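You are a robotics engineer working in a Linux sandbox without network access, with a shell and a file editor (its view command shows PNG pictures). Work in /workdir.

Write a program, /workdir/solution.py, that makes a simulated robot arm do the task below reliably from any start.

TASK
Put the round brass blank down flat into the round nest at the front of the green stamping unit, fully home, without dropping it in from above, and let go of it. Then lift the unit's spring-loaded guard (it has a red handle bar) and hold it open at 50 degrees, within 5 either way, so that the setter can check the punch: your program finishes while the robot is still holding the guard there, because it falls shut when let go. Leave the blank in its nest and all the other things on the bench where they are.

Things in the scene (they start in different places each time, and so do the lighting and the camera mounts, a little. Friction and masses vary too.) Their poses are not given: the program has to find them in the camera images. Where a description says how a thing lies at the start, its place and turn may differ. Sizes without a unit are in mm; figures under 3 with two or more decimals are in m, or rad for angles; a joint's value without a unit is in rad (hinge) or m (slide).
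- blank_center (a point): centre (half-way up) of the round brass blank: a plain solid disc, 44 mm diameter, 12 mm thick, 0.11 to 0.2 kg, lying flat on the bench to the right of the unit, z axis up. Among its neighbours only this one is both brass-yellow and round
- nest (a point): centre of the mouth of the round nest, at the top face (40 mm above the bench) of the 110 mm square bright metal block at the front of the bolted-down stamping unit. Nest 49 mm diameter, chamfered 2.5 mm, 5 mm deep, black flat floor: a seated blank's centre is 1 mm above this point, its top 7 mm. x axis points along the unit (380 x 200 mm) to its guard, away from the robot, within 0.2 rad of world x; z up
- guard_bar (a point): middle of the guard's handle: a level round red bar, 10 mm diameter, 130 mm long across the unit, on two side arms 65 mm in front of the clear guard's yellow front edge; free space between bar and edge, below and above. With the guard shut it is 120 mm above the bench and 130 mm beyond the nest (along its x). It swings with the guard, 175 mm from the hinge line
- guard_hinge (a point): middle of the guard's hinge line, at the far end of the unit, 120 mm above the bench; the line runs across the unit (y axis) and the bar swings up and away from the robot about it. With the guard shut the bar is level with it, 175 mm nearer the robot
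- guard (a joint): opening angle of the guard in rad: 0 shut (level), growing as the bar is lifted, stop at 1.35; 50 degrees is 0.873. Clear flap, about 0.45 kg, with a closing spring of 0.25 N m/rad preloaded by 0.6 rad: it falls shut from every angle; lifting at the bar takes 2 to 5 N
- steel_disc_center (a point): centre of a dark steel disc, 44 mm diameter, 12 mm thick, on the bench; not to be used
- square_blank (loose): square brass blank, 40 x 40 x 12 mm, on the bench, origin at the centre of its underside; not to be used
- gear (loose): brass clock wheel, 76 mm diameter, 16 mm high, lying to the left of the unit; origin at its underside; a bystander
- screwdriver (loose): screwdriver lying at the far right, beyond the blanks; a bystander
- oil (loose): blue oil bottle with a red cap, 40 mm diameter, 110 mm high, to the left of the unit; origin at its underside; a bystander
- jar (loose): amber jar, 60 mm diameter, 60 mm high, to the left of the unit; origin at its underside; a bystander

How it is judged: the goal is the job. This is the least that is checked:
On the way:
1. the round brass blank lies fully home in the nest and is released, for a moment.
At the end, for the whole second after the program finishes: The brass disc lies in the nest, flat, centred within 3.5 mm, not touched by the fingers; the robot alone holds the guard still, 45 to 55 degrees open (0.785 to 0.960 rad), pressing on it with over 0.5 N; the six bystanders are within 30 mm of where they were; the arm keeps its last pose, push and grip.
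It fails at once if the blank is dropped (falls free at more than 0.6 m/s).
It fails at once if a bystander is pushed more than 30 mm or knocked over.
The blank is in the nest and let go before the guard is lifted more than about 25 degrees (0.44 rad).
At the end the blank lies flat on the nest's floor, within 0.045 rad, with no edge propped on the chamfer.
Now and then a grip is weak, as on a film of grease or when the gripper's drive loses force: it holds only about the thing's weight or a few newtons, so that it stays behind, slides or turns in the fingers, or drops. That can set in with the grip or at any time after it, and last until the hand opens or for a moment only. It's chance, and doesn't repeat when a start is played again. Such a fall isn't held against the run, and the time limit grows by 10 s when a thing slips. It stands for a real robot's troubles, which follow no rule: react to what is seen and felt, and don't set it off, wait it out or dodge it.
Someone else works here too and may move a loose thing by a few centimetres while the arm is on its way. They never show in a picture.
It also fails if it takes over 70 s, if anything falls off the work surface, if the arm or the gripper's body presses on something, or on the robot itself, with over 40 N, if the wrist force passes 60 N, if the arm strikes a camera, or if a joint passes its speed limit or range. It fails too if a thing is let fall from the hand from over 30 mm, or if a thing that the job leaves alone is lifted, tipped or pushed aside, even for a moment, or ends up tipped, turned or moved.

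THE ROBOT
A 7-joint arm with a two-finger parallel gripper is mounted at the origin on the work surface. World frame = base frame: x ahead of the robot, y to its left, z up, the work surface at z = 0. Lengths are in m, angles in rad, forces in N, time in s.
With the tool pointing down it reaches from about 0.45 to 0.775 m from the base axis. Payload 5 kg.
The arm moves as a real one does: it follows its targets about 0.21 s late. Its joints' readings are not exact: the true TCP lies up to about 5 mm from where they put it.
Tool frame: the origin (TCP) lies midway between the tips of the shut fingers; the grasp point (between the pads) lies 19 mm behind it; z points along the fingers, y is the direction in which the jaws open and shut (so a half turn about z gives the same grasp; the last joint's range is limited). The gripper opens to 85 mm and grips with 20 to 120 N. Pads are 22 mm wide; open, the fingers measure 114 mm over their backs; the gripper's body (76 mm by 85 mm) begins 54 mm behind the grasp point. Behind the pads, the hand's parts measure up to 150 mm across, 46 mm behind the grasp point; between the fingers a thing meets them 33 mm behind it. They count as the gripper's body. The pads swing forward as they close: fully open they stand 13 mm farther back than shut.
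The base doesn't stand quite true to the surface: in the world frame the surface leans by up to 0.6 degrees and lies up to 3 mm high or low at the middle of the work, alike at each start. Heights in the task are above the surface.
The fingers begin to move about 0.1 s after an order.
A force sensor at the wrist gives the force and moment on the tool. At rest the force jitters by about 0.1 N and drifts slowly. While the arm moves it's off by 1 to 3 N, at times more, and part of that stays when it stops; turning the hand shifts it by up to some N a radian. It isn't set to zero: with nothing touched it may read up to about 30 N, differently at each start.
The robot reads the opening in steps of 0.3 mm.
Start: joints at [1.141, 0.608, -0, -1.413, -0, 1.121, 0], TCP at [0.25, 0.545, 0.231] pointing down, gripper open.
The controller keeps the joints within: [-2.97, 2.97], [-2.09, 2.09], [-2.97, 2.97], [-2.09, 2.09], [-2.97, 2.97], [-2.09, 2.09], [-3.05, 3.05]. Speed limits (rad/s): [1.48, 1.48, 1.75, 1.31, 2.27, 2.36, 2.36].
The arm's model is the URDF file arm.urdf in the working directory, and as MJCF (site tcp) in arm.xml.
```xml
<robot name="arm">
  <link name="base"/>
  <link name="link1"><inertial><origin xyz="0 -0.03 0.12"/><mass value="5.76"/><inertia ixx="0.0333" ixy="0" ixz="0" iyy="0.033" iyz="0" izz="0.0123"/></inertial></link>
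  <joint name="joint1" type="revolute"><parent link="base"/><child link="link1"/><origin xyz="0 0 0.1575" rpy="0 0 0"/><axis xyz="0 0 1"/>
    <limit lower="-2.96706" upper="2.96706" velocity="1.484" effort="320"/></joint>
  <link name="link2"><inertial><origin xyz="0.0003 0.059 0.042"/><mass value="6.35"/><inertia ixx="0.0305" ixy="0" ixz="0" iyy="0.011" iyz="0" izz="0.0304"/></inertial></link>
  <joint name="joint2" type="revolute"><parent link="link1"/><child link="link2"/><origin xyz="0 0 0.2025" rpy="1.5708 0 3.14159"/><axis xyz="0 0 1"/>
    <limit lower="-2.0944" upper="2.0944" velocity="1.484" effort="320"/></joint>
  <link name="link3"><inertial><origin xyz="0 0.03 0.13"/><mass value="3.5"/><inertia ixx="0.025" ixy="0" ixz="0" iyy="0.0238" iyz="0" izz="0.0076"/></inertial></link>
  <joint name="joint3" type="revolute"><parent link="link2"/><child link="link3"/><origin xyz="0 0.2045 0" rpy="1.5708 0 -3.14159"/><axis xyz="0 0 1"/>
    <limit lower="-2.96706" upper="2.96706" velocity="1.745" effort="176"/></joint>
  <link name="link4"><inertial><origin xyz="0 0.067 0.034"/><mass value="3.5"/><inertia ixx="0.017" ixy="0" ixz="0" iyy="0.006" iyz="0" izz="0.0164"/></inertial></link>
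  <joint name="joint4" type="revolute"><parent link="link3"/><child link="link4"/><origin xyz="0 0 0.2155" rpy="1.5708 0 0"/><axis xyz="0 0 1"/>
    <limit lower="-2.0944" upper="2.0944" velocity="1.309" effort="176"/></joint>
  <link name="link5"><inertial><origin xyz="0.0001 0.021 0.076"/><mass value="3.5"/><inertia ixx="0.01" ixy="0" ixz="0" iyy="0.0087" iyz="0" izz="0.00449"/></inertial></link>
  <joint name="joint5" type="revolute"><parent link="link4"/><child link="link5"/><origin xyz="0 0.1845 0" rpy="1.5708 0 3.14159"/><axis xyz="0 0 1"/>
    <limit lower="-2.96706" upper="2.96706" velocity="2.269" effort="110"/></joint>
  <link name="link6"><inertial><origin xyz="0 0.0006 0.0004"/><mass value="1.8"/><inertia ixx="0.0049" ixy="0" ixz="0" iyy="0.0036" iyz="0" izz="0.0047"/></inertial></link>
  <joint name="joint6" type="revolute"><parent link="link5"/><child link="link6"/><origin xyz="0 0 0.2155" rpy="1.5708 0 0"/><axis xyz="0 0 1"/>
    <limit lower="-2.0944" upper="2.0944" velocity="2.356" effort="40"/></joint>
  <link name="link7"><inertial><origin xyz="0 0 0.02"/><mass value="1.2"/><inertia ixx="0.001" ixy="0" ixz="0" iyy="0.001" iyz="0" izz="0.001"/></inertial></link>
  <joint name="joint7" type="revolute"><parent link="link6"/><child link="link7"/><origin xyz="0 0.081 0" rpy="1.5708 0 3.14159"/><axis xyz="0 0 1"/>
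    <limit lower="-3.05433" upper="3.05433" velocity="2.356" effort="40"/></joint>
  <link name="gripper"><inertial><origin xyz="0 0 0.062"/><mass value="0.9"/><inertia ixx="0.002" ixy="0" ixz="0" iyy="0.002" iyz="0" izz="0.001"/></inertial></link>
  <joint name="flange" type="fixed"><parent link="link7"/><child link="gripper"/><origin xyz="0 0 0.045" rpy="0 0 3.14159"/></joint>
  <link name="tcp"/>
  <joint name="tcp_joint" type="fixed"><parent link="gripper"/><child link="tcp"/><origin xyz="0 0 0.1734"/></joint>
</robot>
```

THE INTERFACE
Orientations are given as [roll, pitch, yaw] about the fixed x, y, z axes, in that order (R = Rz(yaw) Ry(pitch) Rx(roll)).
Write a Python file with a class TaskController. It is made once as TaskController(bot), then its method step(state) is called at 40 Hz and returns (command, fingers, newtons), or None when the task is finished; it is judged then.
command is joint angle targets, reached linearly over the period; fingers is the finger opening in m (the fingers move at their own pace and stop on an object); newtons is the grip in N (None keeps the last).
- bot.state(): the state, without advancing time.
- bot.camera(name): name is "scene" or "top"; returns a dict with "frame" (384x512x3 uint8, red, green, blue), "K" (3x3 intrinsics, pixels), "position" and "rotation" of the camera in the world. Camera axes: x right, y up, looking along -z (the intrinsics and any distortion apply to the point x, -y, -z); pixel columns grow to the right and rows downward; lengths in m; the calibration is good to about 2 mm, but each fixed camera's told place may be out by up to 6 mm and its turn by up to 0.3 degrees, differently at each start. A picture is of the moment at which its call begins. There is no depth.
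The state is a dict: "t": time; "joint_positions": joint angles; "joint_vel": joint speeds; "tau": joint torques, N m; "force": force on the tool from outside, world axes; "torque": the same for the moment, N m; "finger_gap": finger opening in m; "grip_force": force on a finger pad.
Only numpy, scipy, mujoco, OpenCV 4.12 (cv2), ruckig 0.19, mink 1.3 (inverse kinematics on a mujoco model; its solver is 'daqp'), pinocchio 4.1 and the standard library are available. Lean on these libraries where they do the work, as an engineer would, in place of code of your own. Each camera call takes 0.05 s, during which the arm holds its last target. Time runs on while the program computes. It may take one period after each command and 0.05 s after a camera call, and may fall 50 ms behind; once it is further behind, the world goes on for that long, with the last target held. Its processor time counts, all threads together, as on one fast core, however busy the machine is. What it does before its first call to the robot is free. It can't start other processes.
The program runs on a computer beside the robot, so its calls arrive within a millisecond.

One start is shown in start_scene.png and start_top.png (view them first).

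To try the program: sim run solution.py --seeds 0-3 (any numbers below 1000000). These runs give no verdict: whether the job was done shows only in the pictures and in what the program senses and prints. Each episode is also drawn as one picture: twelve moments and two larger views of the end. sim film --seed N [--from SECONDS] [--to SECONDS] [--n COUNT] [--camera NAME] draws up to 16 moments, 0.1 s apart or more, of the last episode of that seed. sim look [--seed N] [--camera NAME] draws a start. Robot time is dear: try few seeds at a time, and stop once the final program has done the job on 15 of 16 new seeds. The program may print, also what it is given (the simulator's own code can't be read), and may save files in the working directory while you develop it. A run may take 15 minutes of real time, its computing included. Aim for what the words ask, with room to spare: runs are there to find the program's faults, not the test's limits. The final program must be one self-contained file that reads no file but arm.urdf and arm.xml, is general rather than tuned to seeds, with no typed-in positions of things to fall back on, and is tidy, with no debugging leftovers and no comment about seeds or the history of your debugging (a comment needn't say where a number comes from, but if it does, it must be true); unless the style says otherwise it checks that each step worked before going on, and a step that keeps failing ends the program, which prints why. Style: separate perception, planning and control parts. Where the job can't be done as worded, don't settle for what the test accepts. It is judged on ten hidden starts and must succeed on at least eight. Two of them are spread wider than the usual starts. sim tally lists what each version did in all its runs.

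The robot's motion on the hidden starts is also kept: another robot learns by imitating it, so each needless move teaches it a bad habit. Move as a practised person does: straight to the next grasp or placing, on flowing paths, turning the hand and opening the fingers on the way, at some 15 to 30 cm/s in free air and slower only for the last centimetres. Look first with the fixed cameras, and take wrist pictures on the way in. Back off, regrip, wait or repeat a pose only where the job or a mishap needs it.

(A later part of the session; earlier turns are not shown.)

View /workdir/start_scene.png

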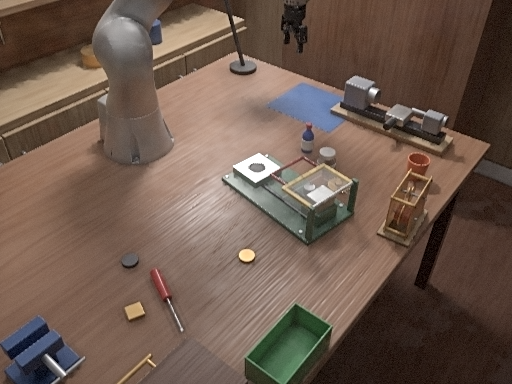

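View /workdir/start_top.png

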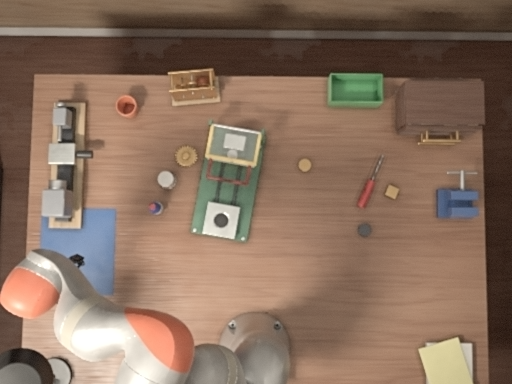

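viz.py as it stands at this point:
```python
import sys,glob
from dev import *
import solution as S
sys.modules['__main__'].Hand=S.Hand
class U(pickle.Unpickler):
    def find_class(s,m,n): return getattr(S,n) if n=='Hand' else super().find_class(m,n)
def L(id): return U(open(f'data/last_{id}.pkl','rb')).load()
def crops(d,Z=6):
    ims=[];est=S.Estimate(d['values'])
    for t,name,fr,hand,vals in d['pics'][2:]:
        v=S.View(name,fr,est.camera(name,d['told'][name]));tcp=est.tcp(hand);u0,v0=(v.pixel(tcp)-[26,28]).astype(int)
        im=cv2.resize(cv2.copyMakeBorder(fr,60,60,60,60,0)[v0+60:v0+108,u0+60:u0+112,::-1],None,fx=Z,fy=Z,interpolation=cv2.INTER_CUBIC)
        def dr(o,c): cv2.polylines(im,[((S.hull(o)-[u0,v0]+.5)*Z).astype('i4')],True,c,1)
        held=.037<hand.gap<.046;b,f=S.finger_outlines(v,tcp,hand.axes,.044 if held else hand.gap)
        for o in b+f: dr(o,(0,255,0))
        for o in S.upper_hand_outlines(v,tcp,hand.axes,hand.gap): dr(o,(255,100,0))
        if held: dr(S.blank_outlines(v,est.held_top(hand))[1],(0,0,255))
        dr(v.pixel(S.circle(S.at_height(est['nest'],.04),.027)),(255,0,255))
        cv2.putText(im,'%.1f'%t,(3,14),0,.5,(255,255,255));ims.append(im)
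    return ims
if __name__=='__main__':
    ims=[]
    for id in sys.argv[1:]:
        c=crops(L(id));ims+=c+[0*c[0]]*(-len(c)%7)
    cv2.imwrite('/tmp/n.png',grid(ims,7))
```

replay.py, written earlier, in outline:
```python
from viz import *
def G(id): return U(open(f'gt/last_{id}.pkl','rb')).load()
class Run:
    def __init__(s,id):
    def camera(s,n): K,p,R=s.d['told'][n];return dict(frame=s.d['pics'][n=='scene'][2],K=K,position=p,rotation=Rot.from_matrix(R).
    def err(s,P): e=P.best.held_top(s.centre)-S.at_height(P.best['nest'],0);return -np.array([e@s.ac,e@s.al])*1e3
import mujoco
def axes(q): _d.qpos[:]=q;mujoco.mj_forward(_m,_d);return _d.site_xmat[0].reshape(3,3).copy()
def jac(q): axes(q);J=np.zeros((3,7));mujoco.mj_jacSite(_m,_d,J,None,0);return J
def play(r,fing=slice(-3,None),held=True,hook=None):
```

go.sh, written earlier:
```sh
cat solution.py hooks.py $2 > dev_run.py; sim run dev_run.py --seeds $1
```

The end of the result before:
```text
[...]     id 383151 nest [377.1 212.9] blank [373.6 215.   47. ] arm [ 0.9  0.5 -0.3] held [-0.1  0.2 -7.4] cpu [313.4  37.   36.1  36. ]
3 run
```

```bash
cd /workdir && cat tr.py; python tr.py 383151 8.3 10.0 2; echo; python tr.py 369733 20.6 24.5 3
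```

```bash
cd /workdir && sim film --seed 24 --from 20.5 --to 25.5 --n 12
```

```text
from viz import *
np.set_printoptions(precision=1,suppress=True,linewidth=200)
d=L(sys.argv[1]);a,b,k=map(float,sys.argv[2:5]);T=d['ticks'];f0=T[0]['force']
for i,l in enumerate(T):
    if a<=l['t']<=b and i%k==0: print('%.2f'%l['t'],l['pose'][:3]*1e3,l['tcp']*1e3,'v %.0f'%(np.linalg.norm(l['tcp']-T[i-1]['tcp'])/(l['t']-T[i-1]['t'])*1e3),'F',l['force']-f0,'gap %.1f %.1f'%(l['finger_gap']*1e3,l['grip_force']),l['give']*1e3)
8.32 [380.  208.2  44.3] [380.  208.1  46. ] v 8 F [ 0.2  0.3 -1.1] gap 41.3 40.6 [0. 0. 0.]
8.37 [380.  208.2  44. ] [380.  208.1  45.6] v 7 F [ 0.1  0.3 -1.1] gap 41.3 40.6 [0. 0. 0.]
8.42 [380.  208.2  43.6] [380.  208.2  45.2] v 7 F [-0.   0.5 -0.3] gap 41.3 40.6 [0. 0. 0.]
8.47 [380.  208.2  45.5] [380.  208.2  44.9] v 6 F [-1.   1.   7.2] gap 41.3 41.4 [0. 0. 0.]
8.52 [380.  208.2  45.5] [380.  208.3  44.7] v 3 F [-1.6  1.2 10.7] gap 41.3 41.8 [0. 0. 0.]
8.57 [380.  208.2  45.7] [380.  208.2  44.8] v 3 F [-1.1  0.5  7.4] gap 41.3 41.5 [0. 0. 0.]
8.62 [380.  208.2  46.7] [380.  208.2  45. ] v 3 F [-0.2 -0.   3.3] gap 41.3 41.1 [0. 0. 0.]
8.67 [380.  208.2  48.1] [380.1 208.2  45.2] v 4 F [ 0.2  0.3 -0.4] gap 41.3 40.7 [0. 0. 0.]
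8.72 [380.  208.2  48.6] [380.  208.2  45.5] v 8 F [ 0.2  0.7 -1.6] gap 41.3 40.6 [0. 0. 0.]
8.77 [380.  208.2  47.6] [380.  208.2  46.1] v 13 F [ 0.2  0.7 -1.5] gap 41.3 40.6 [0. 0. 0.]
8.82 [380.  208.2  47.1] [380.  208.2  46.8] v 13 F [ 0.2  0.9 -0.6] gap 41.3 40.6 [0. 0. 0.]
8.87 [380.  208.2  46.8] [380.  208.2  47.2] v 6 F [ 0.   0.6 -1. ] gap 41.3 40.6 [0. 0. 0.]
8.92 [380.  208.2  46.4] [380.  208.2  47.3] v 1 F [-0.1  0.4 -1.1] gap 41.3 40.6 [0. 0. 0.]
8.97 [380.  208.2  46.1] [380.1 208.2  47.2] v 2 F [-0.1  0.6 -1.1] gap 41.3 40.6 [0. 0. 0.]
9.02 [380.  208.2  45.7] [380.  208.2  47. ] v 4 F [ 0.1  0.6 -0.6] gap 42.7 14.8 [0. 0. 0.]
9.07 [380.  208.2  45.4] [380.  208.2  46.8] v 5 F [-0.2  1.1  0.3] gap 43.0 9.8 [0. 0. 0.]
9.12 [380.  208.2  47.1] [380.1 208.3  46.6] v 4 F [-1.3  1.2 11.2] gap 40.9 39.1 [0. 0. 0.]
9.17 [380.  208.2  47.1] [380.1 208.3  46.4] v 2 F [-2.   1.5 13.2] gap 40.9 39.4 [0. 0. 0.]
9.22 [380.  208.2  47.3] [380.1 208.3  46.5] v 3 F [-1.5  0.9 10.1] gap 40.9 39.1 [0. 0. 0.]
9.27 [380.  208.2  48.3] [380.1 208.3  46.7] v 3 F [-0.4  0.5  7.1] gap 40.9 39.5 [0. 0. 0.]
9.32 [380.  208.2  49.7] [380.1 208.3  46.8] v 4 F [0.3 0.1 3.5] gap 40.9 39.9 [0. 0. 0.]
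9.37 [380.  208.2  50.2] [380.1 208.2  47.2] v 7 F [ 0.2  0.7 -1.1] gap 40.9 40.4 [0. 0. 0.]
9.42 [380.  208.2  49.2] [380.  208.2  47.7] v 13 F [-0.2  0.5 -1.2] gap 40.9 40.5 [0. 0. 0.]
9.47 [380.  208.2  48.7] [380.  208.2  48.4] v 13 F [ 0.1  0.5 -0.7] gap 40.9 40.5 [0. 0. 0.]
9.52 [380.  208.2  48.4] [380.  208.2  48.8] v 6 F [ 0.2  0.3 -0.8] gap 40.9 40.5 [0. 0. 0.]
9.57 [380.  208.2  48. ] [380.  208.2  48.9] v 1 F [ 0.1  0.4 -1.1] gap 40.9 40.5 [0. 0. 0.]
9.62 [380.  208.2  47.7] [380.1 208.2  48.8] v 2 F [ 0.5  0.3 -0.9] gap 40.9 40.5 [0. 0. 0.]
9.67 [380.  208.2  47.3] [380.  208.2  48.6] v 4 F [ 0.2  0.3 -1. ] gap 40.9 40.5 [0. 0. 0.]
9.72 [380.  208.2  47. ] [380.  208.2  48.4] v 5 F [ 0.4  0.3 -1.1] gap 40.9 40.5 [0. 0. 0.]
9.77 [380.  208.2  46.6] [380.  208.2  48.1] v 6 F [ 0.1  0.3 -1.2] gap 40.9 40.5 [0. 0. 0.]
9.82 [380.  208.2  46.3] [380.  208.2  47.8] v 6 F [ 0.   0.5 -1.1] gap 40.9 40.5 [0. 0. 0.]
9.87 [380.  208.2  45.9] [380.  208.2  47.4] v 7 F [ 0.2  0.4 -1. ] gap 40.9 40.5 [0. 0. 0.]
9.92 [380.  208.2  47.5] [380.  208.2  47.1] v 7 F [-0.2  0.4  1.1] gap 40.9 40.7 [0. 0. 0.]
9.97 [380.  208.2  47.5] [380.  208.2  46.8] v 6 F [-1.   1.3  6.8] gap 40.9 41.4 [0. 0. 0.]

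20.62 [586.3  17.8 138.7] [581.7  17.8 114.5] v 85 F [-6.7  1.4 -4.6] gap 9.3 23.7 [-1.1  0.1 -0. ]
20.70 [588.5  17.8 147.4] [582.3  17.9 121.7] v 101 F [-7.7  2.3 -3.1] gap 9.3 23.7 [-1.3  0.2  0. ]
20.77 [591.   17.8 156. ] [583.3  17.9 129.6] v 110 F [-9.5  2.1 -2.3] gap 9.3 23.7 [-1.7  0.2  0.1]
20.85 [594.   17.8 164.5] [584.7  18.  138. ] v 114 F [-11.    1.8  -2.7] gap 9.3 23.7 [-2.1  0.2  0.2]
20.93 [597.5  17.8 172.8] [587.3  18.  146.9] v 124 F [-2.5  1.2 -3.2] gap 14.1 2.1 [-1.5  0.2  0.1]
21.00 [601.4  17.8 181. ] [589.6  18.  155.3] v 116 F [-6.6  1.4 -0.5] gap 14.1 3.9 [-1.9  0.2  0.2]
21.07 [605.6  17.9 188.9] [592.2  18.1 163.6] v 115 F [-11.4   2.4   1. ] gap 14.1 5.9 [-2.5  0.3  0.4]
21.15 [610.3  17.9 196.6] [595.2  18.2 171.8] v 117 F [-14.7   2.6   2.1] gap 14.1 7.2 [-3.1  0.4  0.7]
21.23 [615.4  17.9 204. ] [598.3  18.3 179.9] v 111 F [-42.9   1.9  16.5] gap 12.0 18.9 [-4.4  0.4  1.4]
21.30 [603.   17.9 180.6] [600.7  18.3 187.4] v 116 F [-39.7   3.   17.3] gap 9.3 20.4 [-5.   0.4  1.8]
21.38 [602.1  17.9 178.9] [601.6  18.4 189.5] v 24 F [-31.9   2.1  14.9] gap 9.3 19.7 [-5.8  0.4  2.3]
21.45 [600.2  17.9 174.9] [599.8  18.4 186.7] v 45 F [-18.    1.7   5.6] gap 9.3 19.6 [-5.4  0.3  2. ]
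21.52 [597.4  17.9 168.5] [598.2  18.4 183.8] v 45 F [-7.   1.4  1.1] gap 9.3 19.5 [-4.8  0.3  1.7]
21.60 [594.3  17.9 160.4] [596.5  18.3 180. ] v 61 F [-6.   1.5  1.4] gap 9.3 19.5 [-4.8  0.3  1.7]
21.68 [591.5  17.8 151.9] [594.2  18.3 174.8] v 82 F [-6.6  0.4  1. ] gap 9.3 19.6 [-4.8  0.3  1.7]
21.75 [589.1  17.8 143.2] [591.7  18.2 168.3] v 98 F [-6.4  0.8 -0. ] gap 9.3 19.6 [-4.8  0.3  1.7]
21.82 [587.2  17.8 134.4] [589.2  18.2 160.9] v 108 F [-4.2  0.8 -0.1] gap 9.3 19.6 [-4.8  0.3  1.7]
21.90 [585.7  17.8 125.5] [586.8  18.1 152.9] v 113 F [-2.8 -0.7 -0.8] gap 9.3 19.6 [-4.7  0.3  1.7]
21.98 [584.7  17.8 116.8] [584.7  18.1 144.5] v 115 F [-0.7 -1.1 -1. ] gap 9.3 19.6 [-4.5  0.2  1.6]
22.05 [584.3  17.8 109.4] [583.1  18.  135.9] v 116 F [ 0.9 -1.5 -1.5] gap 9.3 19.7 [-4.2  0.   1.6]
22.12 [584.1  17.8 104.5] [581.8  17.9 127.4] v 113 F [ 0.9 -1.8 -1.9] gap 9.3 19.7 [-4.1 -0.1  1.6]
22.20 [584.1  17.8 102.1] [581.1  17.8 119.6] v 99 F [ 1.6 -0.6 -1.7] gap 9.3 19.8 [-3.8 -0.1  1.6]
22.27 [584.1  17.8 101.6] [580.7  17.8 113.3] v 79 F [ 2.1 -0.8 -3. ] gap 9.3 19.7 [-3.6 -0.2  1.6]
22.35 [584.1  17.8 101.6] [580.5  17.7 108.7] v 51 F [ 2.1 -0.1 -2.4] gap 9.3 19.6 [-3.4 -0.2  1.6]
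22.43 [584.1  17.8 101.6] [580.4  17.7 106. ] v 29 F [ 1.2  0.6 -2.5] gap 9.3 19.7 [-3.2 -0.2  1.6]
22.50 [584.1  17.8 101.6] [580.5  17.7 104.6] v 15 F [-1.1  0.8  0.6] gap 9.3 20.0 [-3.2 -0.2  1.6]
22.57 [584.1  17.8 101.6] [580.6  17.7 103.9] v 8 F [ 0.9  0.5 -0.2] gap 15.1 0.0 [-3.2 -0.2  1.6]
22.65 [584.1  17.8 101.6] [580.7  17.6 103.5] v 4 F [0.9 0.8 0.2] gap 26.1 0.0 [-3.2 -0.2  1.6]
22.73 [584.1  17.8 101.6] [580.8  17.6 103.3] v 2 F [1.  0.5 0.1] gap 37.5 0.0 [-3.2 -0.2  1.6]
22.80 [584.1  17.8 101.6] [580.8  17.6 103.2] v 1 F [0.8 0.4 0.2] gap 39.9 0.0 [-3.6 -0.1  1.6]
22.88 [584.1  17.8 101.6] [580.7  17.6 103.2] v 1 F [1.  0.5 0.1] gap 34.1 0.0 [-3.6 -0.1  1.6]
22.95 [584.1  17.8 101.6] [580.6  17.7 103.2] v 1 F [1.  0.5 0.1] gap 23.0 0.0 [-3.6 -0.1  1.6]
23.02 [584.1  17.8 101.6] [580.6  17.7 103.2] v 1 F [0.9 0.5 0.1] gap 17.9 0.0 [-3.6 -0.1  1.6]
23.10 [584.1  17.8 101.6] [580.5  17.7 103.2] v 0 F [0.9 0.5 0.1] gap 16.5 0.0 [-3.6 -0.1  1.6]
23.18 [584.1  17.8 101.6] [580.5  17.7 103.1] v 0 F [0.9 0.7 0.2] gap 15.1 0.0 [-3.6 -0.1  1.6]
23.25 [584.1  17.8 101.6] [580.5  17.7 103.1] v 0 F [1.  0.5 0.1] gap 13.8 0.0 [-3.6 -0.1  1.6]
23.32 [584.1  17.8 101.6] [580.5  17.7 103.1] v 0 F [0.7 0.4 0.1] gap 12.0 0.0 [-3.6 -0.1  1.6]
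23.40 [584.1  17.8 101.6] [580.5  17.7 103.1] v 0 F [0.9 0.5 0.1] gap 10.7 0.0 [-3.6 -0.1  1.6]
23.48 [584.1  17.8 101.7] [580.7  17.7 103.2] v 1 F [2.8 0.6 0.4] gap 9.3 24.1 [-3.6 -0.1  1.6]
23.55 [584.1  17.8 102.9] [580.7  17.7 103.2] v 0 F [2.6 0.5 0.3] gap 9.3 24.1 [-3.6 -0.1  1.6]
23.62 [584.1  17.8 106.5] [580.6  17.7 103.4] v 3 F [ 3.   0.3 -1. ] gap 9.3 24.0 [-3.6 -0.1  1.6]
23.70 [584.4  17.8 112.6] [580.6  17.7 104.1] v 15 F [ 4.7  0.8 -3.7] gap 9.3 23.7 [-3.4 -0.1  1.6]
23.77 [585.1  17.8 120.8] [580.6  17.7 106.3] v 37 F [ 3.8  1.2 -4.1] gap 9.3 23.7 [-3.5 -0.1  1.6]
23.85 [586.4  17.8 129.7] [580.7  17.7 110.4] v 62 F [ 2.6  1.3 -4.8] gap 9.3 23.7 [-3.5 -0.1  1.6]
23.93 [588.   17.8 138.5] [581.   17.7 116.2] v 85 F [ 0.3  1.8 -4.5] gap 9.3 23.7 [-3.5 -0.1  1.6]
24.00 [590.2  17.8 147.3] [581.7  17.8 123.4] v 100 F [-3.4  1.8 -4.4] gap 9.3 23.7 [-3.5 -0.1  1.6]
24.07 [592.7  17.8 155.9] [582.7  17.8 131.2] v 108 F [-7.8  2.7 -3.6] gap 9.3 23.7 [-3.9  0.   1.6]
24.15 [595.8  17.9 164.4] [584.1  17.8 139.5] v 113 F [-10.2   2.1  -3.4] gap 9.3 23.8 [-4.3  0.   1.7]
24.23 [599.2  17.9 172.7] [585.9  17.9 148. ] v 117 F [-11.3   2.1  -2.4] gap 9.3 23.8 [-4.7  0.1  1.8]
24.30 [603.1  17.9 180.8] [588.1  18.  156.5] v 118 F [-11.1   2.9  -0.7] gap 9.3 23.9 [-4.9  0.2  2. ]
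24.38 [607.4  17.9 188.7] [590.8  18.1 164.9] v 119 F [-12.3   2.2   0.5] gap 9.3 23.8 [-5.3  0.2  2.1]
24.45 [612.   17.9 196.4] [593.9  18.1 173.3] v 119 F [-13.3   2.8   1.5] gap 9.3 23.8 [-5.8  0.3  2.3]
```

```text
picture: /workdir/pics/part_0_24.png
```

```bash
cd /workdir && grep -h -o "upsets: .*" /tmp/bash_jobs.*/*/stdout | sort | uniq -c; python tr.py 383151 25.8 26.7 1; cat > an14.py <<'E'
from viz import *
for f in sorted(glob.glob('data/last_*.pkl')+glob.glob('gt/last*.pkl')):
    d=U(open(f,'rb')).load();T=d['ticks'];out=[];on=False
    for k in T:
        if k.get('opening')!=.03: on=False;continue
        if k['grip_force']>36: on=True
        elif on: out.append('%.2f:%.0f/%.1f'%(k['t'],k['grip_force'],k['finger_gap']*1e3))
    print(f,len(out),' '.join(out[:14]))
E
python an14.py
```

View /workdir/pics/part_0_24.png

```text
25.82 [381.  208.5  44.3] [381.  208.5  46. ] v 8 F [-0.2  0.8 -1. ] gap 41.6 40.7 [0. 0. 0.]
25.84 [381.  208.5  44.1] [381.  208.5  45.8] v 8 F [-0.   0.8 -0.9] gap 41.6 40.7 [0. 0. 0.]
25.87 [381.  208.5  44. ] [381.  208.5  45.6] v 8 F [-0.   1.  -0.9] gap 41.6 40.7 [0. 0. 0.]
25.89 [381.  208.5  43.8] [381.  208.5  45.4] v 8 F [-0.3  1.  -1. ] gap 41.6 40.7 [0. 0. 0.]
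25.92 [381.  208.5  43.6] [381.  208.5  45.2] v 7 F [-0.1  1.  -0.8] gap 41.6 40.7 [0. 0. 0.]
25.94 [381.  208.5  43.4] [381.  208.5  45. ] v 7 F [-0.2  0.9 -0.9] gap 41.6 40.7 [0. 0. 0.]
25.97 [381.  208.5  43.3] [381.  208.5  44.9] v 7 F [-0.3  0.8 -0.8] gap 41.6 40.7 [0. 0. 0.]
25.99 [381.  208.5  45.1] [381.  208.5  44.7] v 7 F [-0.4  1.   1.8] gap 41.6 40.9 [0. 0. 0.]
26.02 [381.  208.5  45.1] [381.  208.5  44.5] v 6 F [-1.5  1.3  7.2] gap 41.6 41.4 [0. 0. 0.]
26.04 [381.  208.5  45.1] [381.  208.5  44.4] v 5 F [-2.1  1.6 10.9] gap 41.6 41.8 [0. 0. 0.]
26.07 [381.  208.5  45.1] [381.1 208.6  44.4] v 3 F [-2.4  1.5 11.9] gap 41.6 41.9 [0. 0. 0.]
26.09 [381.  208.5  45.2] [381.  208.6  44.4] v 1 F [-1.8  1.1 10. ] gap 41.6 41.8 [0. 0. 0.]
26.12 [381.  208.5  45.4] [381.  208.5  44.4] v 3 F [-1.2  0.2  7.6] gap 41.6 41.5 [0. 0. 0.]
26.14 [381.  208.5  45.8] [381.  208.5  44.5] v 3 F [-0.8 -0.1  5.5] gap 41.6 41.3 [0. 0. 0.]
26.17 [381.  208.5  46.3] [381.  208.5  44.6] v 3 F [ 0.  -0.2  3. ] gap 41.6 41.1 [0. 0. 0.]
26.19 [381.  208.5  47. ] [381.1 208.5  44.7] v 4 F [0.5 0.4 0.8] gap 41.6 40.9 [0. 0. 0.]
26.22 [381.  208.5  47.7] [381.1 208.5  44.8] v 4 F [ 0.2  0.7 -0.7] gap 41.6 40.7 [0. 0. 0.]
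26.24 [381.  208.5  48.5] [381.  208.5  44.9] v 6 F [ 0.   0.6 -1. ] gap 41.6 40.7 [0. 0. 0.]
26.27 [381.  208.5  48.2] [381.  208.5  45.1] v 8 F [-0.   0.7 -1. ] gap 41.6 40.7 [0. 0. 0.]
26.29 [381.  208.5  47.6] [381.  208.5  45.4] v 11 F [ 0.3  0.8 -0.9] gap 41.6 40.7 [0. 0. 0.]
26.32 [381.  208.5  47.2] [381.  208.4  45.7] v 13 F [ 0.   0.8 -1. ] gap 41.6 40.7 [0. 0. 0.]
26.34 [381.  208.5  46.9] [381.  208.5  46.1] v 14 F [-0.4  0.7 -0.7] gap 43.0 14.5 [0. 0. 0.]
26.37 [381.  208.5  46.7] [381.  208.5  46.4] v 13 F [-0.2  0.6 -0.7] gap 43.0 11.8 [0. 0. 0.]
26.39 [381.  208.5  46.6] [381.  208.5  46.7] v 10 F [-0.4  0.6  0.2] gap 43.0 9.6 [0. 0. 0.]
26.42 [381.  208.5  46.4] [381.  208.5  46.8] v 8 F [-0.   0.5  4.6] gap 40.9 39.8 [0. 0. 0.]
26.44 [381.1 208.5  47.3] [381.1 208.5  46.9] v 4 F [0.3 0.3 2.8] gap 40.9 40.0 [0. 0. 0.]
26.47 [381.1 208.5  47.3] [381.1 208.5  47. ] v 1 F [ 0.2 -0.1  2.8] gap 40.9 40.0 [0. 0. 0.]
26.49 [381.1 208.5  47.3] [381.1 208.5  46.9] v 1 F [-0.1  0.3  3.3] gap 40.9 40.1 [0. 0. 0.]
26.52 [381.1 208.5  47.4] [381.1 208.5  46.9] v 1 F [-0.   0.3  3.1] gap 40.9 40.1 [0. 0. 0.]
26.54 [381.1 208.5  47.4] [381.1 208.5  47. ] v 1 F [0.2 0.3 2.6] gap 40.9 40.1 [0. 0. 0.]
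26.57 [381.1 208.5  47.6] [381.1 208.5  47. ] v 2 F [0.1 0.1 1.5] gap 40.9 40.1 [0. 0. 0.]
26.59 [381.1 208.5  48. ] [381.1 208.5  47. ] v 2 F [0.4 0.2 1. ] gap 40.9 40.2 [0. 0. 0.]
26.62 [381.1 208.5  48.6] [381.1 208.5  47.1] v 2 F [0.2 0.4 0.4] gap 40.9 40.3 [0. 0. 0.]
26.64 [381.1 208.5  49.2] [381.1 208.5  47.1] v 2 F [ 0.2  0.5 -0.3] gap 40.9 40.4 [0. 0. 0.]
26.67 [381.1 208.4  50. ] [381.1 208.5  47.2] v 3 F [ 0.1  0.7 -1. ] gap 40.9 40.5 [0. 0. 0.]
26.69 [381.2 208.2  50.7] [381.1 208.5  47.3] v 4 F [ 0.1  0.5 -1.1] gap 40.9 40.5 [0. 0. 0.]
data/last_359705.pkl 0 
data/last_369733.pkl 0 
data/last_369901.pkl 0 
data/last_370478.pkl 0 
data/last_370494.pkl 0 
data/last_371207.pkl 0 
data/last_374831.pkl 0 
data/last_374848.pkl 0 
data/last_381736.pkl 0 
data/last_383151.pkl 6 9.02:15/42.7 9.04:12/43.0 9.07:10/43.0 26.34:15/43.0 26.37:12/43.0 26.39:10/43.0
data/last_386228.pkl 0 
data/last_391552.pkl 0 
data/last_396501.pkl 0 
data/last_401166.pkl 0 
data/last_401600.pkl 0 
data/last_404063.pkl 0 
data/last_404554.pkl 0 
gt/last_369901.pkl 0 
gt/last_371207.pkl 0 
gt/last_374831.pkl 0 
gt/last_374848.pkl 0 
gt/last_381736.pkl 0 
gt/last_383151.pkl 0 
gt/last_386228.pkl 0 
gt/last_391552.pkl 0 
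gt/last_396501.pkl 0 
gt/last_401166.pkl 0 
gt/last_404063.pkl 0 
gt/last_404554.pkl 213 4.90:30/42.0 4.92:30/42.0 4.95:28/42.0 4.97:28/42.0 5.00:28/42.0 5.03:28/42.0 5.05:28/42.0 5.08:28/42.0 5.10:28/42.0 5.12:28/42.0 5.15:28/42.0 5.17:28/42.0 5.20:28/42.0 5.22:28/42.0
```

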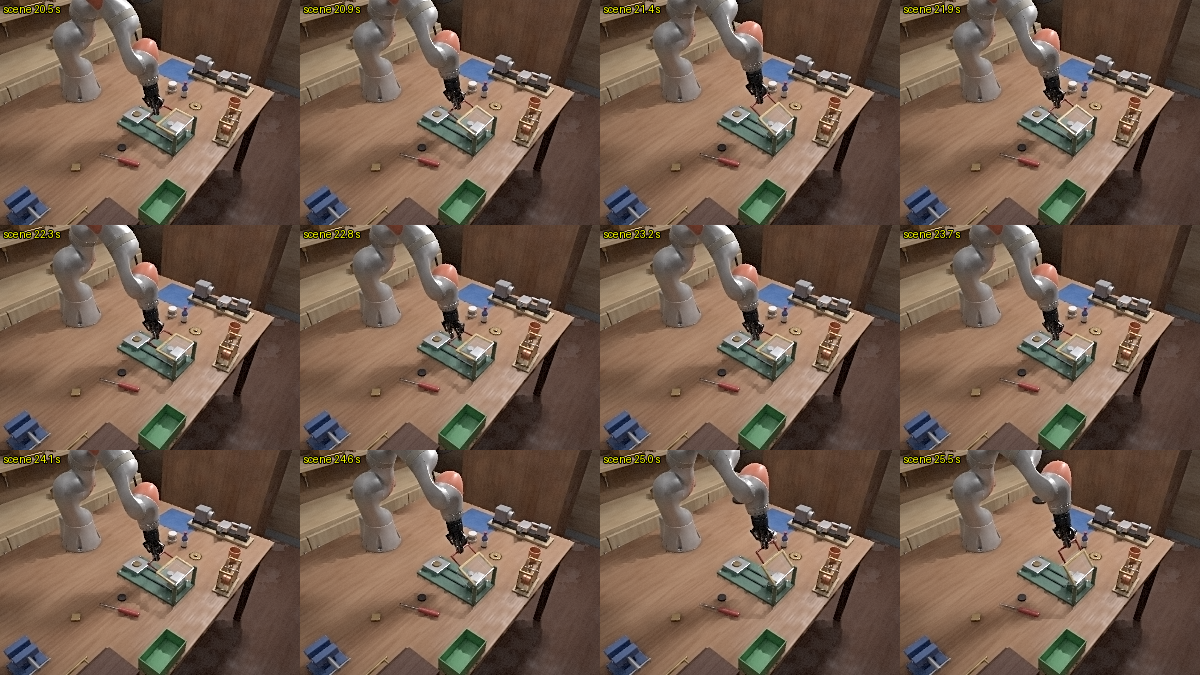

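```bash
cd /workdir && cat > inj1.py <<'E'

class TaskController(TaskController):
    # dev: wrong belief about the nest, then a grip lost on the bar
    t0=None;off=None
    def mode(s): return {369733:((.003,-.004),0.5,.0155,1.5),370494:((-.004,.005),30,.05,.5),396501:((.004,.003),47,.0155,1.)}[round(s.eyes.told['top'][1][0]*1e6)]
    def seat_blank(s):
        s.eyes.best['nest'][:]+=s.mode()[0]
        try: yield from super().seat_blank()
        finally: s.eyes.best['nest'][:]-=s.mode()[0]
    def step(s,st):
        r=super().step(st)
        if r is None: return r
        m=s.mode()
        if s.t0 is None and s.watch==s.check_bar_held and np.degrees(s.carried_angle())>m[1]: s.t0=st['t'];print('inject',s.t0)
        if s.t0 and st['t']<s.t0+m[3]: return r[0],max(m[2],r[1]),r[2]
        return r
E
sh go.sh 24,25,19 inj1.py | grep -v drawn | sed 's/0.0 nest.*held [^|]*| TOUCH/TOUCH/'
```

```text
seed 24: ran (16.82 s, 0.15 s of it while the program computed)
  peaks (forces smoothed over 0.04 s; joint_speed as a share of its limit): {'wrist_N': 27.97, 'joint_speed': 0.45}; upsets: ['blank was moved 35 mm at 3.4 s']
  printed:
    8.1 s: the blank stopped short of the nest's floor
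    inject 13.125
    15.5 s: blank seated, guard held at 51.2 degrees
    TOUCH 8.1 above floor 4.88 off [-0. -0.] | slant% [-10.3  11.5] | TOUCH 9.8 above floor 0.10 off [-3.  3.] | SEAT 2.7 [ 2.  -1.9] | weight -1.4 off [ 1.7 -2.9] | barF close [-0.1 -0.2  0.2] max 29 end 6 gap 8.9 kin 53.2
    id 369733 nest [444.   16.2] blank [ 476.5 -354.7   12. ] arm [0.1 0.1 0. ] held [-0.4 -0.1 -7.1] cpu [213.8  43.8  36.2  34. ]
seed 25: ran (23.42 s, 0.17 s of it while the program computed)
  peaks (forces smoothed over 0.04 s; joint_speed as a share of its limit): {'wrist_N': 44.09, 'joint_speed': 0.62}
  printed:
    5.5 s: the blank slipped out of the fingers
    10.8 s: the blank stopped short of the nest's floor
    inject 16.6
    16.8 s: the bar is not held between the pads
    22.1 s: blank seated, guard held at 49.1 degrees
    TOUCH 10.8 above floor 4.97 off [-0. -0.] | slant% [ 10.8 -12. ] | TOUCH 12.4 above floor 0.15 off [ 2.5 -2.5] | SEAT 0.8 [ 0.  -0.8] | weight -1.3 off [-1.7  3.1] | barF close [-0.2 -0.   0.1] max 45 end 8 gap 8.9 kin 51.4
    id 370494 nest [428.3  10.1] blank [ 611.3 -258.9   12. ] arm [ 0.8 -1.2 -0. ] held [-0.3 -0.1 -7.1] cpu [278.2  32.5  28.6  26.5]
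seed 19: ran (57.78 s, 0.11 s of it while the program computed)
  peaks (forces smoothed over 0.04 s; joint_speed as a share of its limit): {'wrist_N': 28.41, 'joint_speed': 0.45}
  printed:
    /workdir/dev_run.py:1448: RuntimeWarning: Mean of empty slice.
      tc=_L['touch'][-1];D=W[(tt>tc-.9)&(tt<tc-.05)].mean(0)-W[(tt>tc+.25)&(tt<tc+.5)].mean(0);_L['ev'].append('weight %.1f off %s'%(D[2],np.round(np.array([-D[4],D[3]])/D[2]*1e3,1)))
    numpy/_core/_methods.py:136: RuntimeWarning: invalid value encountered in divide
      ret = um.true_divide(
    8.2 s: the blank stopped short of the nest's floor
    13.4 s: the blank does not go into the nest
    16.9 s: the blank stopped short of the nest's floor
    22.1 s: the blank does not go into the nest
    27.7 s: the blank stopped short of the nest's floor
    34.1 s: the blank does not go into the nest
    39.8 s: the blank stopped short of the nest's floor
    44.9 s: the blank does not go into the nest
    50.9 s: the blank stopped short of the nest's floor
    56.4 s: the blank does not go into the nest
    56.4 s: giving up: loading the blank failed 5 times
    TOUCH 50.9 above floor 3.90 off [-0.3 -0.1] | slant% [-9.1 11.1] | TOUCH 52.0 above floor 4.26 off [-2.5  3. ] | slant% [-6.1  7.5] | TOUCH 52.9 above floor 5.81 off [1.4 4. ] | slant% [-15.1  18.4] | TOUCH 54.1 above floor 4.59 off [-4.5  6. ] | slant% [-6.   7.3] | TOUCH 55.3 above floor 4.74 off [-7.4  2.5] | slant% [ 16.4 -20. ] | TOUCH 56.4 above floor 5.76 off [-0.1  8. ] | weight nan off [nan nan] | barF close [-0.2  0.7 -0.4] max 33 end 1 gap 41.6 kin -10.2
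    id 396501 nest [466.9  48.4] blank [466.8  51.2  49.5] arm [-1.  -0.3  0.1] held [ 0.  -0.5 -7.5] cpu [243.6  38.6  36.3  36.3]
3 run
```

```bash
cd /workdir && python tr.py 370494 16.55 20.3 3; cat > an15.py <<'E'
from replay import *
d=L('396501');T=d['ticks'];tt=np.array([k['t'] for k in T]);W=np.array([np.r_[k['force'],k['torque']] for k in T])
offs=[e for e in d['ev'] if e.startswith('TOUCH')]
for tc,e in zip(d['touch'],offs):
    i=np.argmin(abs(tt-tc));ax=axes(T[i]['joint_positions']);ac=ax[:,1]*np.sign(ax[0,1]);al=ax[:,0]*np.sign(ax[0,0])
    o=np.array(e[e.index('[')+1:-1].split(),float)+[4,3];D=W[i+1:i+4].mean(0)-W[i-12:i-6].mean(0);F,M=D[:3],D[3:];m=np.cross([0,0,1],M)
    print(e[:30],'err',np.array([o@ac[:2],o@al[:2]]),'Fz %.1f'%F[2],'slant%',np.array([F@ac,F@al])/F[2]*100,'d',np.array([(m-.178*F)@ac,(m-.178*F)@al])/F[2]*1e3)
E
python an15.py
```

```text
16.57 [603.1   5.5 211.2] [584.1   6.6 188.3] v 119 F [-12.7   1.9   2. ] gap 9.3 23.3 [-4.2  0.7  1.1]
16.65 [608.9   5.2 218.1] [588.5   6.5 196.1] v 120 F [-13.7   2.    3.4] gap 9.3 23.3 [-4.6  0.7  1.3]
16.73 [615.    5.  224.7] [593.3   6.3 203.8] v 124 F [ 0.3  0.5 -1.3] gap 11.7 1.1 [-4.2  0.7  1.1]
16.80 [610.8   5.1 219.2] [599.    6.1 211.4] v 122 F [-2.4  0.8 -1.9] gap 22.4 1.4 [-4.2  0.7  1.1]
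16.88 [610.8   5.1 219.2] [603.8   5.9 217.2] v 74 F [-0.2  0.6 -0.4] gap 33.7 1.2 [-4.2  0.7  1.1]
16.95 [610.8   5.1 219.2] [605.4   5.8 219. ] v 20 F [-1.4  0.2 -1.9] gap 45.1 1.2 [-4.2  0.7  1.1]
17.02 [610.4   5.2 218.7] [605.9   5.8 219.6] v 7 F [-2.4  0.4 -2.3] gap 49.9 1.4 [-3.9  0.6  0.8]
17.10 [608.6   5.2 216.6] [606.1   5.8 219.8] v 2 F [-3.8  0.6 -1.3] gap 49.9 2.1 [-3.9  0.7  0.8]
17.18 [605.3   5.4 212.5] [605.9   5.8 219.4] v 10 F [-4.2  0.5 -0.6] gap 49.9 2.3 [-3.9  0.6  0.8]
17.25 [600.7   5.6 206.4] [603.7   5.9 217.7] v 68 F [-37.    3.2  20.1] gap 45.8 16.5 [-5.7  0.8  2.4]
17.32 [595.7   5.8 199. ] [600.6   6.1 214.8] v 58 F [-38.2   2.9  19.5] gap 43.0 16.6 [-6.5  0.9  3. ]
17.40 [591.    5.9 191.4] [596.6   6.2 211. ] v 82 F [-39.5   2.4  18.9] gap 39.2 16.8 [-7.3  0.9  3.5]
17.48 [586.7   6.1 183.5] [591.7   6.4 205.9] v 100 F [-40.6   2.6  17.6] gap 34.7 17.3 [-8.1  0.9  4. ]
17.55 [582.8   6.3 175.3] [586.4   6.6 199.7] v 111 F [-40.6   1.8  16.6] gap 29.9 17.8 [-8.9  0.9  4.5]
17.62 [579.4   6.4 167. ] [581.2   6.8 192.9] v 116 F [-41.5   1.4  14.2] gap 25.1 18.4 [-9.7  0.9  4.9]
17.70 [576.3   6.5 158.6] [576.1   7.  185.6] v 119 F [-42.    1.1  12.8] gap 20.6 18.8 [-10.6   0.9   5.2]
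17.77 [573.7   6.6 149.9] [571.3   7.1 177.9] v 121 F [-41.9   1.   10.5] gap 15.8 19.3 [-11.5   0.9   5.6]
17.85 [571.6   6.7 141.2] [566.9   7.3 170. ] v 121 F [-42.9   1.8   9.6] gap 11.0 19.7 [-12.4   1.    5.8]
17.93 [569.9   6.8 132.4] [563.5   7.4 162.1] v 105 F [-26.8  -0.5   4. ] gap 8.9 20.7 [-12.5   0.9   5.8]
18.00 [568.7   6.8 123.5] [561.5   7.4 154.5] v 106 F [-12.4  -0.6   1. ] gap 8.9 19.9 [-11.7   0.9   5.5]
18.07 [568.    6.9 115.2] [559.9   7.4 146.3] v 112 F [-3.2 -1.9 -0.3] gap 8.9 19.8 [-11.4   0.8   5.4]
18.15 [567.7   6.9 109. ] [558.7   7.5 137.9] v 115 F [-0.6 -2.4 -2. ] gap 8.9 19.5 [-11.    0.7   5.4]
18.23 [567.6   6.9 105.4] [557.9   7.4 129.6] v 107 F [ 1.7 -1.6 -2.6] gap 8.9 19.4 [-10.6   0.6   5.3]
18.30 [567.6   6.9 104.1] [557.6   7.4 122.6] v 87 F [ 5.  -2.7 -2.5] gap 8.6 19.4 [-10.    0.5   5.3]
18.38 [567.6   6.9 104.1] [557.7   7.3 117.3] v 61 F [-2.  -3.3 16.3] gap 8.6 21.0 [-10.3   0.4   5.3]
18.45 [567.6   6.9 104.1] [557.9   7.3 114.1] v 36 F [-7.9 -1.9 28.6] gap 8.6 23.5 [-10.5   0.5   5.3]
18.52 [567.6   6.9 104.1] [558.    7.3 112.3] v 18 F [-10.   -2.   35.9] gap 8.6 24.6 [-10.6   0.5   5.3]
18.60 [567.6   6.9 104.1] [558.    7.3 111.4] v 9 F [-10.8  -2.3  39.5] gap 8.6 25.2 [-10.6   0.5   5.4]
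18.68 [567.6   6.9 104.1] [558.3   7.3 111. ] v 10 F [10.2 -0.5 12. ] gap 11.4 5.1 [-10.6   0.5   5.4]
18.75 [567.6   6.9 104.1] [557.3   7.4 109.9] v 18 F [-0.5  0.1 -0. ] gap 22.0 0.0 [-10.6   0.5   5.4]
18.82 [567.6   6.9 104.1] [557.    7.4 109.6] v 3 F [0.1 0.2 0. ] gap 33.4 0.0 [-10.6   0.5   5.4]
18.90 [567.6   6.9 104.1] [557.    7.4 109.5] v 1 F [0.2 0.3 0.1] gap 39.9 0.0 [-10.1   0.6   5.5]
18.98 [567.6   6.9 104.1] [557.1   7.4 109.4] v 2 F [ 0.2  0.2 -0.1] gap 37.5 0.0 [-9.9  0.6  5.5]
19.05 [567.6   6.9 104.1] [557.2   7.4 109.5] v 3 F [0.1 0.2 0.1] gap 26.8 0.0 [-9.7  0.6  5.6]
19.12 [567.6   6.9 104.1] [557.5   7.5 109.5] v 3 F [-0.2  0.1  0.1] gap 18.2 0.0 [-9.6  0.6  5.6]
19.20 [567.6   6.9 104.1] [557.7   7.5 109.6] v 3 F [0.1 0.1 0.5] gap 17.2 0.0 [-9.4  0.6  5.7]
19.27 [567.6   6.9 104.1] [557.9   7.5 109.6] v 4 F [1.2 0.2 0.6] gap 15.5 0.5 [-9.1  0.6  5.8]
19.35 [567.6   6.9 104.1] [558.1   7.5 109.7] v 3 F [ 1.5 -0.3  0.6] gap 15.1 0.6 [-8.9  0.6  5.8]
19.43 [567.6   6.9 104.1] [558.4   7.5 109.8] v 2 F [ 0.9 -0.3  0.2] gap 14.4 0.5 [-8.7  0.6  5.9]
19.50 [567.6   6.9 104.1] [558.5   7.5 109.8] v 2 F [-0.2  0.2  0.2] gap 14.4 0.0 [-8.6  0.7  5.9]
19.57 [567.6   6.9 104.1] [558.7   7.5 109.9] v 2 F [0.1 0.2 0.2] gap 14.4 0.0 [-8.4  0.7  6. ]
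19.65 [567.6   6.9 104.1] [559.    7.5 110. ] v 7 F [ 2.6 -0.2  0.3] gap 13.1 1.2 [-8.   0.7  6.1]
19.73 [567.6   6.9 104.1] [559.5   7.5 110.2] v 8 F [ 6.2 -0.5  0.3] gap 11.7 2.9 [-7.4  0.7  6.2]
19.80 [567.6   6.9 104.1] [559.7   7.5 110.2] v 2 F [ 3.  -0.3  0. ] gap 11.7 1.5 [-7.4  0.7  6.3]
19.88 [567.6   6.9 104.1] [559.9   7.5 110.2] v 2 F [0.9 0.1 0.3] gap 11.4 0.5 [-7.3  0.7  6.3]
19.95 [567.6   6.9 104.1] [560.    7.6 110.2] v 2 F [0.  0.3 0. ] gap 11.4 0.0 [-7.1  0.7  6.3]
20.02 [567.6   6.9 104.1] [560.1   7.6 110.3] v 2 F [-0.1  0.5 -0. ] gap 11.4 0.0 [-7.   0.8  6.4]
20.10 [567.6   6.9 104.3] [560.3   7.6 110.3] v 3 F [0.7 0.1 0.2] gap 10.7 0.3 [-6.6  0.8  6.3]
20.18 [567.6   6.9 106.3] [560.5   7.6 110.4] v 1 F [-0.4  0.   0.6] gap 8.9 23.4 [-6.4  0.8  6.3]
20.25 [567.7   6.9 110.7] [560.6   7.6 110.6] v 5 F [-1.6 -0.  -1. ] gap 8.9 23.3 [-6.3  0.8  6.3]
TOUCH 8.2 above floor 5.27 off err [4.9 0.2] Fz 12.7 slant% [-19.6  -8.4] d [ 5.4 -6. ]
TOUCH 9.2 above floor 5.18 off err [ 5.  -3.7] Fz 14.3 slant% [-17.5  -3. ] d [ 9.5 -6.5]
TOUCH 10.2 above floor 5.13 of err [5.6 3.3] Fz 16.7 slant% [-16.4  -9.9] d [13.5 -6.8]
TOUCH 11.3 above floor 5.24 of err [ 9.  -1.5] Fz 15.5 slant% [-19.8  -7.5] d [ 2.6 -6.6]
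TOUCH 12.3 above floor 5.22 of err [ 4.6 -7.9] Fz 12.8 slant% [-17.9  -1.2] d [ 7.2 -5.2]
TOUCH 13.4 above floor 5.14 of err [ 1.1 -3.7] Fz 4.3 slant% [-17.6  17. ] d [14.4 -5.1]
TOUCH 16.9 above floor 5.17 of err [5.  0.2] Fz 13.9 slant% [-21.3  -9.7] d [12.5 -6.8]
TOUCH 17.8 above floor 5.25 of err [ 5.  -3.7] Fz 9.9 slant% [-15.6   0.3] d [12.4 -3.5]
TOUCH 18.9 above floor 5.25 of err [5.6 3.3] Fz 11.6 slant% [-11.3 -14. ] d [9.4 0.4]
TOUCH 19.9 above floor 5.22 of err [ 8.6 -1.8] Fz 16.9 slant% [-21.3  -6.9] d [ 5.1 -6.5]
TOUCH 21.0 above floor 5.28 of err [ 4.6 -7.9] Fz 10.1 slant% [-18.    5.9] d [ 6.3 -5.2]
TOUCH 22.1 above floor 4.74 of err [ 1.1 -3. ] Fz 2.9 slant% [-4.7 25.5] d [ -2.8 -14.2]
TOUCH 25.3 above floor -6.53 o err [ 4.8 -1.4] Fz 29.9 slant% [-14.1 -10.6] d [-20.4  -3.7]
TOUCH 27.7 above floor 3.74 of err [5.  0.2] Fz 5.2 slant% [ -9.6 -24.5] d [13.3 -3.2]
TOUCH 28.9 above floor 3.08 of err [ 5.  -3.7] Fz 6.1 slant% [-10.3 -13.2] d [12.4 -3.1]
TOUCH 30.2 above floor 3.36 of err [ 5.3 -7.3] Fz 6.1 slant% [-11.8 -14.8] d [15.8 -8.6]
TOUCH 31.6 above floor 2.00 of err [ 1.1 -6.9] Fz 5.4 slant% [-8.9  9.9] d [ 5.3 -7.9]
TOUCH 32.9 above floor 4.26 of err [ 8.5 -3.4] Fz 4.3 slant% [ -2.6 -29.1] d [-9.  12.2]
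TOUCH 34.1 above floor 3.95 of err [ 9.1 -8.7] Fz 5.5 slant% [-14.2 -19.9] d [16.1 -4.3]
TOUCH 37.7 above floor -5.89 o err [ 6.7 -2.3] Fz 24.8 slant% [-13.1 -10.6] d [-22.1  -1.9]
TOUCH 39.8 above floor 6.07 of err [4.7 0.1] Fz 4.6 slant% [-67.4 -22. ] d [-28.7  -1. ]
TOUCH 40.7 above floor 6.33 of err [ 4.9 -3.6] Fz 5.8 slant% [-18.1  -7.7] d [20.6 -4.6]
TOUCH 41.5 above floor 7.85 of err [ 8.4 -2. ] Fz 3.5 slant% [-18.9 -21.9] d [-5.9 -9.1]
TOUCH 42.6 above floor 6.77 of err [ 5.3 -7.3] Fz 5.0 slant% [-14.4  -8. ] d [14.6 -8.9]
TOUCH 43.8 above floor 6.75 of err [ 0.9 -6.4] Fz 4.2 slant% [31.7 32.1] d [ -9.3 -13.3]
TOUCH 44.9 above floor 7.97 of err [ 9.9 -5.9] Fz 3.2 slant% [-14.4 -21.4] d [  1.1 -12.9]
TOUCH 48.5 above floor -6.22 o err [ 7.1 -2. ] Fz 28.7 slant% [-14.5 -10.4] d [-19.3  -3.4]
TOUCH 50.9 above floor 3.90 of err [4.7 0.1] Fz 4.6 slant% [-82.1 -14. ] d [-15.6 -13.7]
TOUCH 52.0 above floor 4.26 of err [ 5.  -3.7] Fz 5.2 slant% [-15.8 -10.4] d [12.1  5.8]
TOUCH 52.9 above floor 5.81 of err [ 8.6 -2. ] Fz 3.8 slant% [-19.9 -29.7] d [8.4 2.6]
TOUCH 54.1 above floor 4.59 of err [ 5.3 -7.3] Fz 6.2 slant% [-14.2 -11.9] d [14.4 -2.3]
TOUCH 55.3 above floor 4.74 of err [ 0.9 -6.4] Fz 3.8 slant% [31.9 24.3] d [ 1.9 -0.8]
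TOUCH 56.4 above floor 5.76 of err [10. -6.] Fz nan slant% [nan nan] d [nan nan]
/workdir/an15.py:6: RuntimeWarning: Mean of empty slice.
  o=np.array(e[e.index('[')+1:-1].split(),float)+[4,3];D=W[i+1:i+4].mean(0)-W[i-12:i-6].mean(0);F,M=D[:3],D[3:];m=np.cross([0,0,1],M)
numpy/_core/_methods.py:136: RuntimeWarning: invalid value encountered in divide
  ret = um.true_divide(
```

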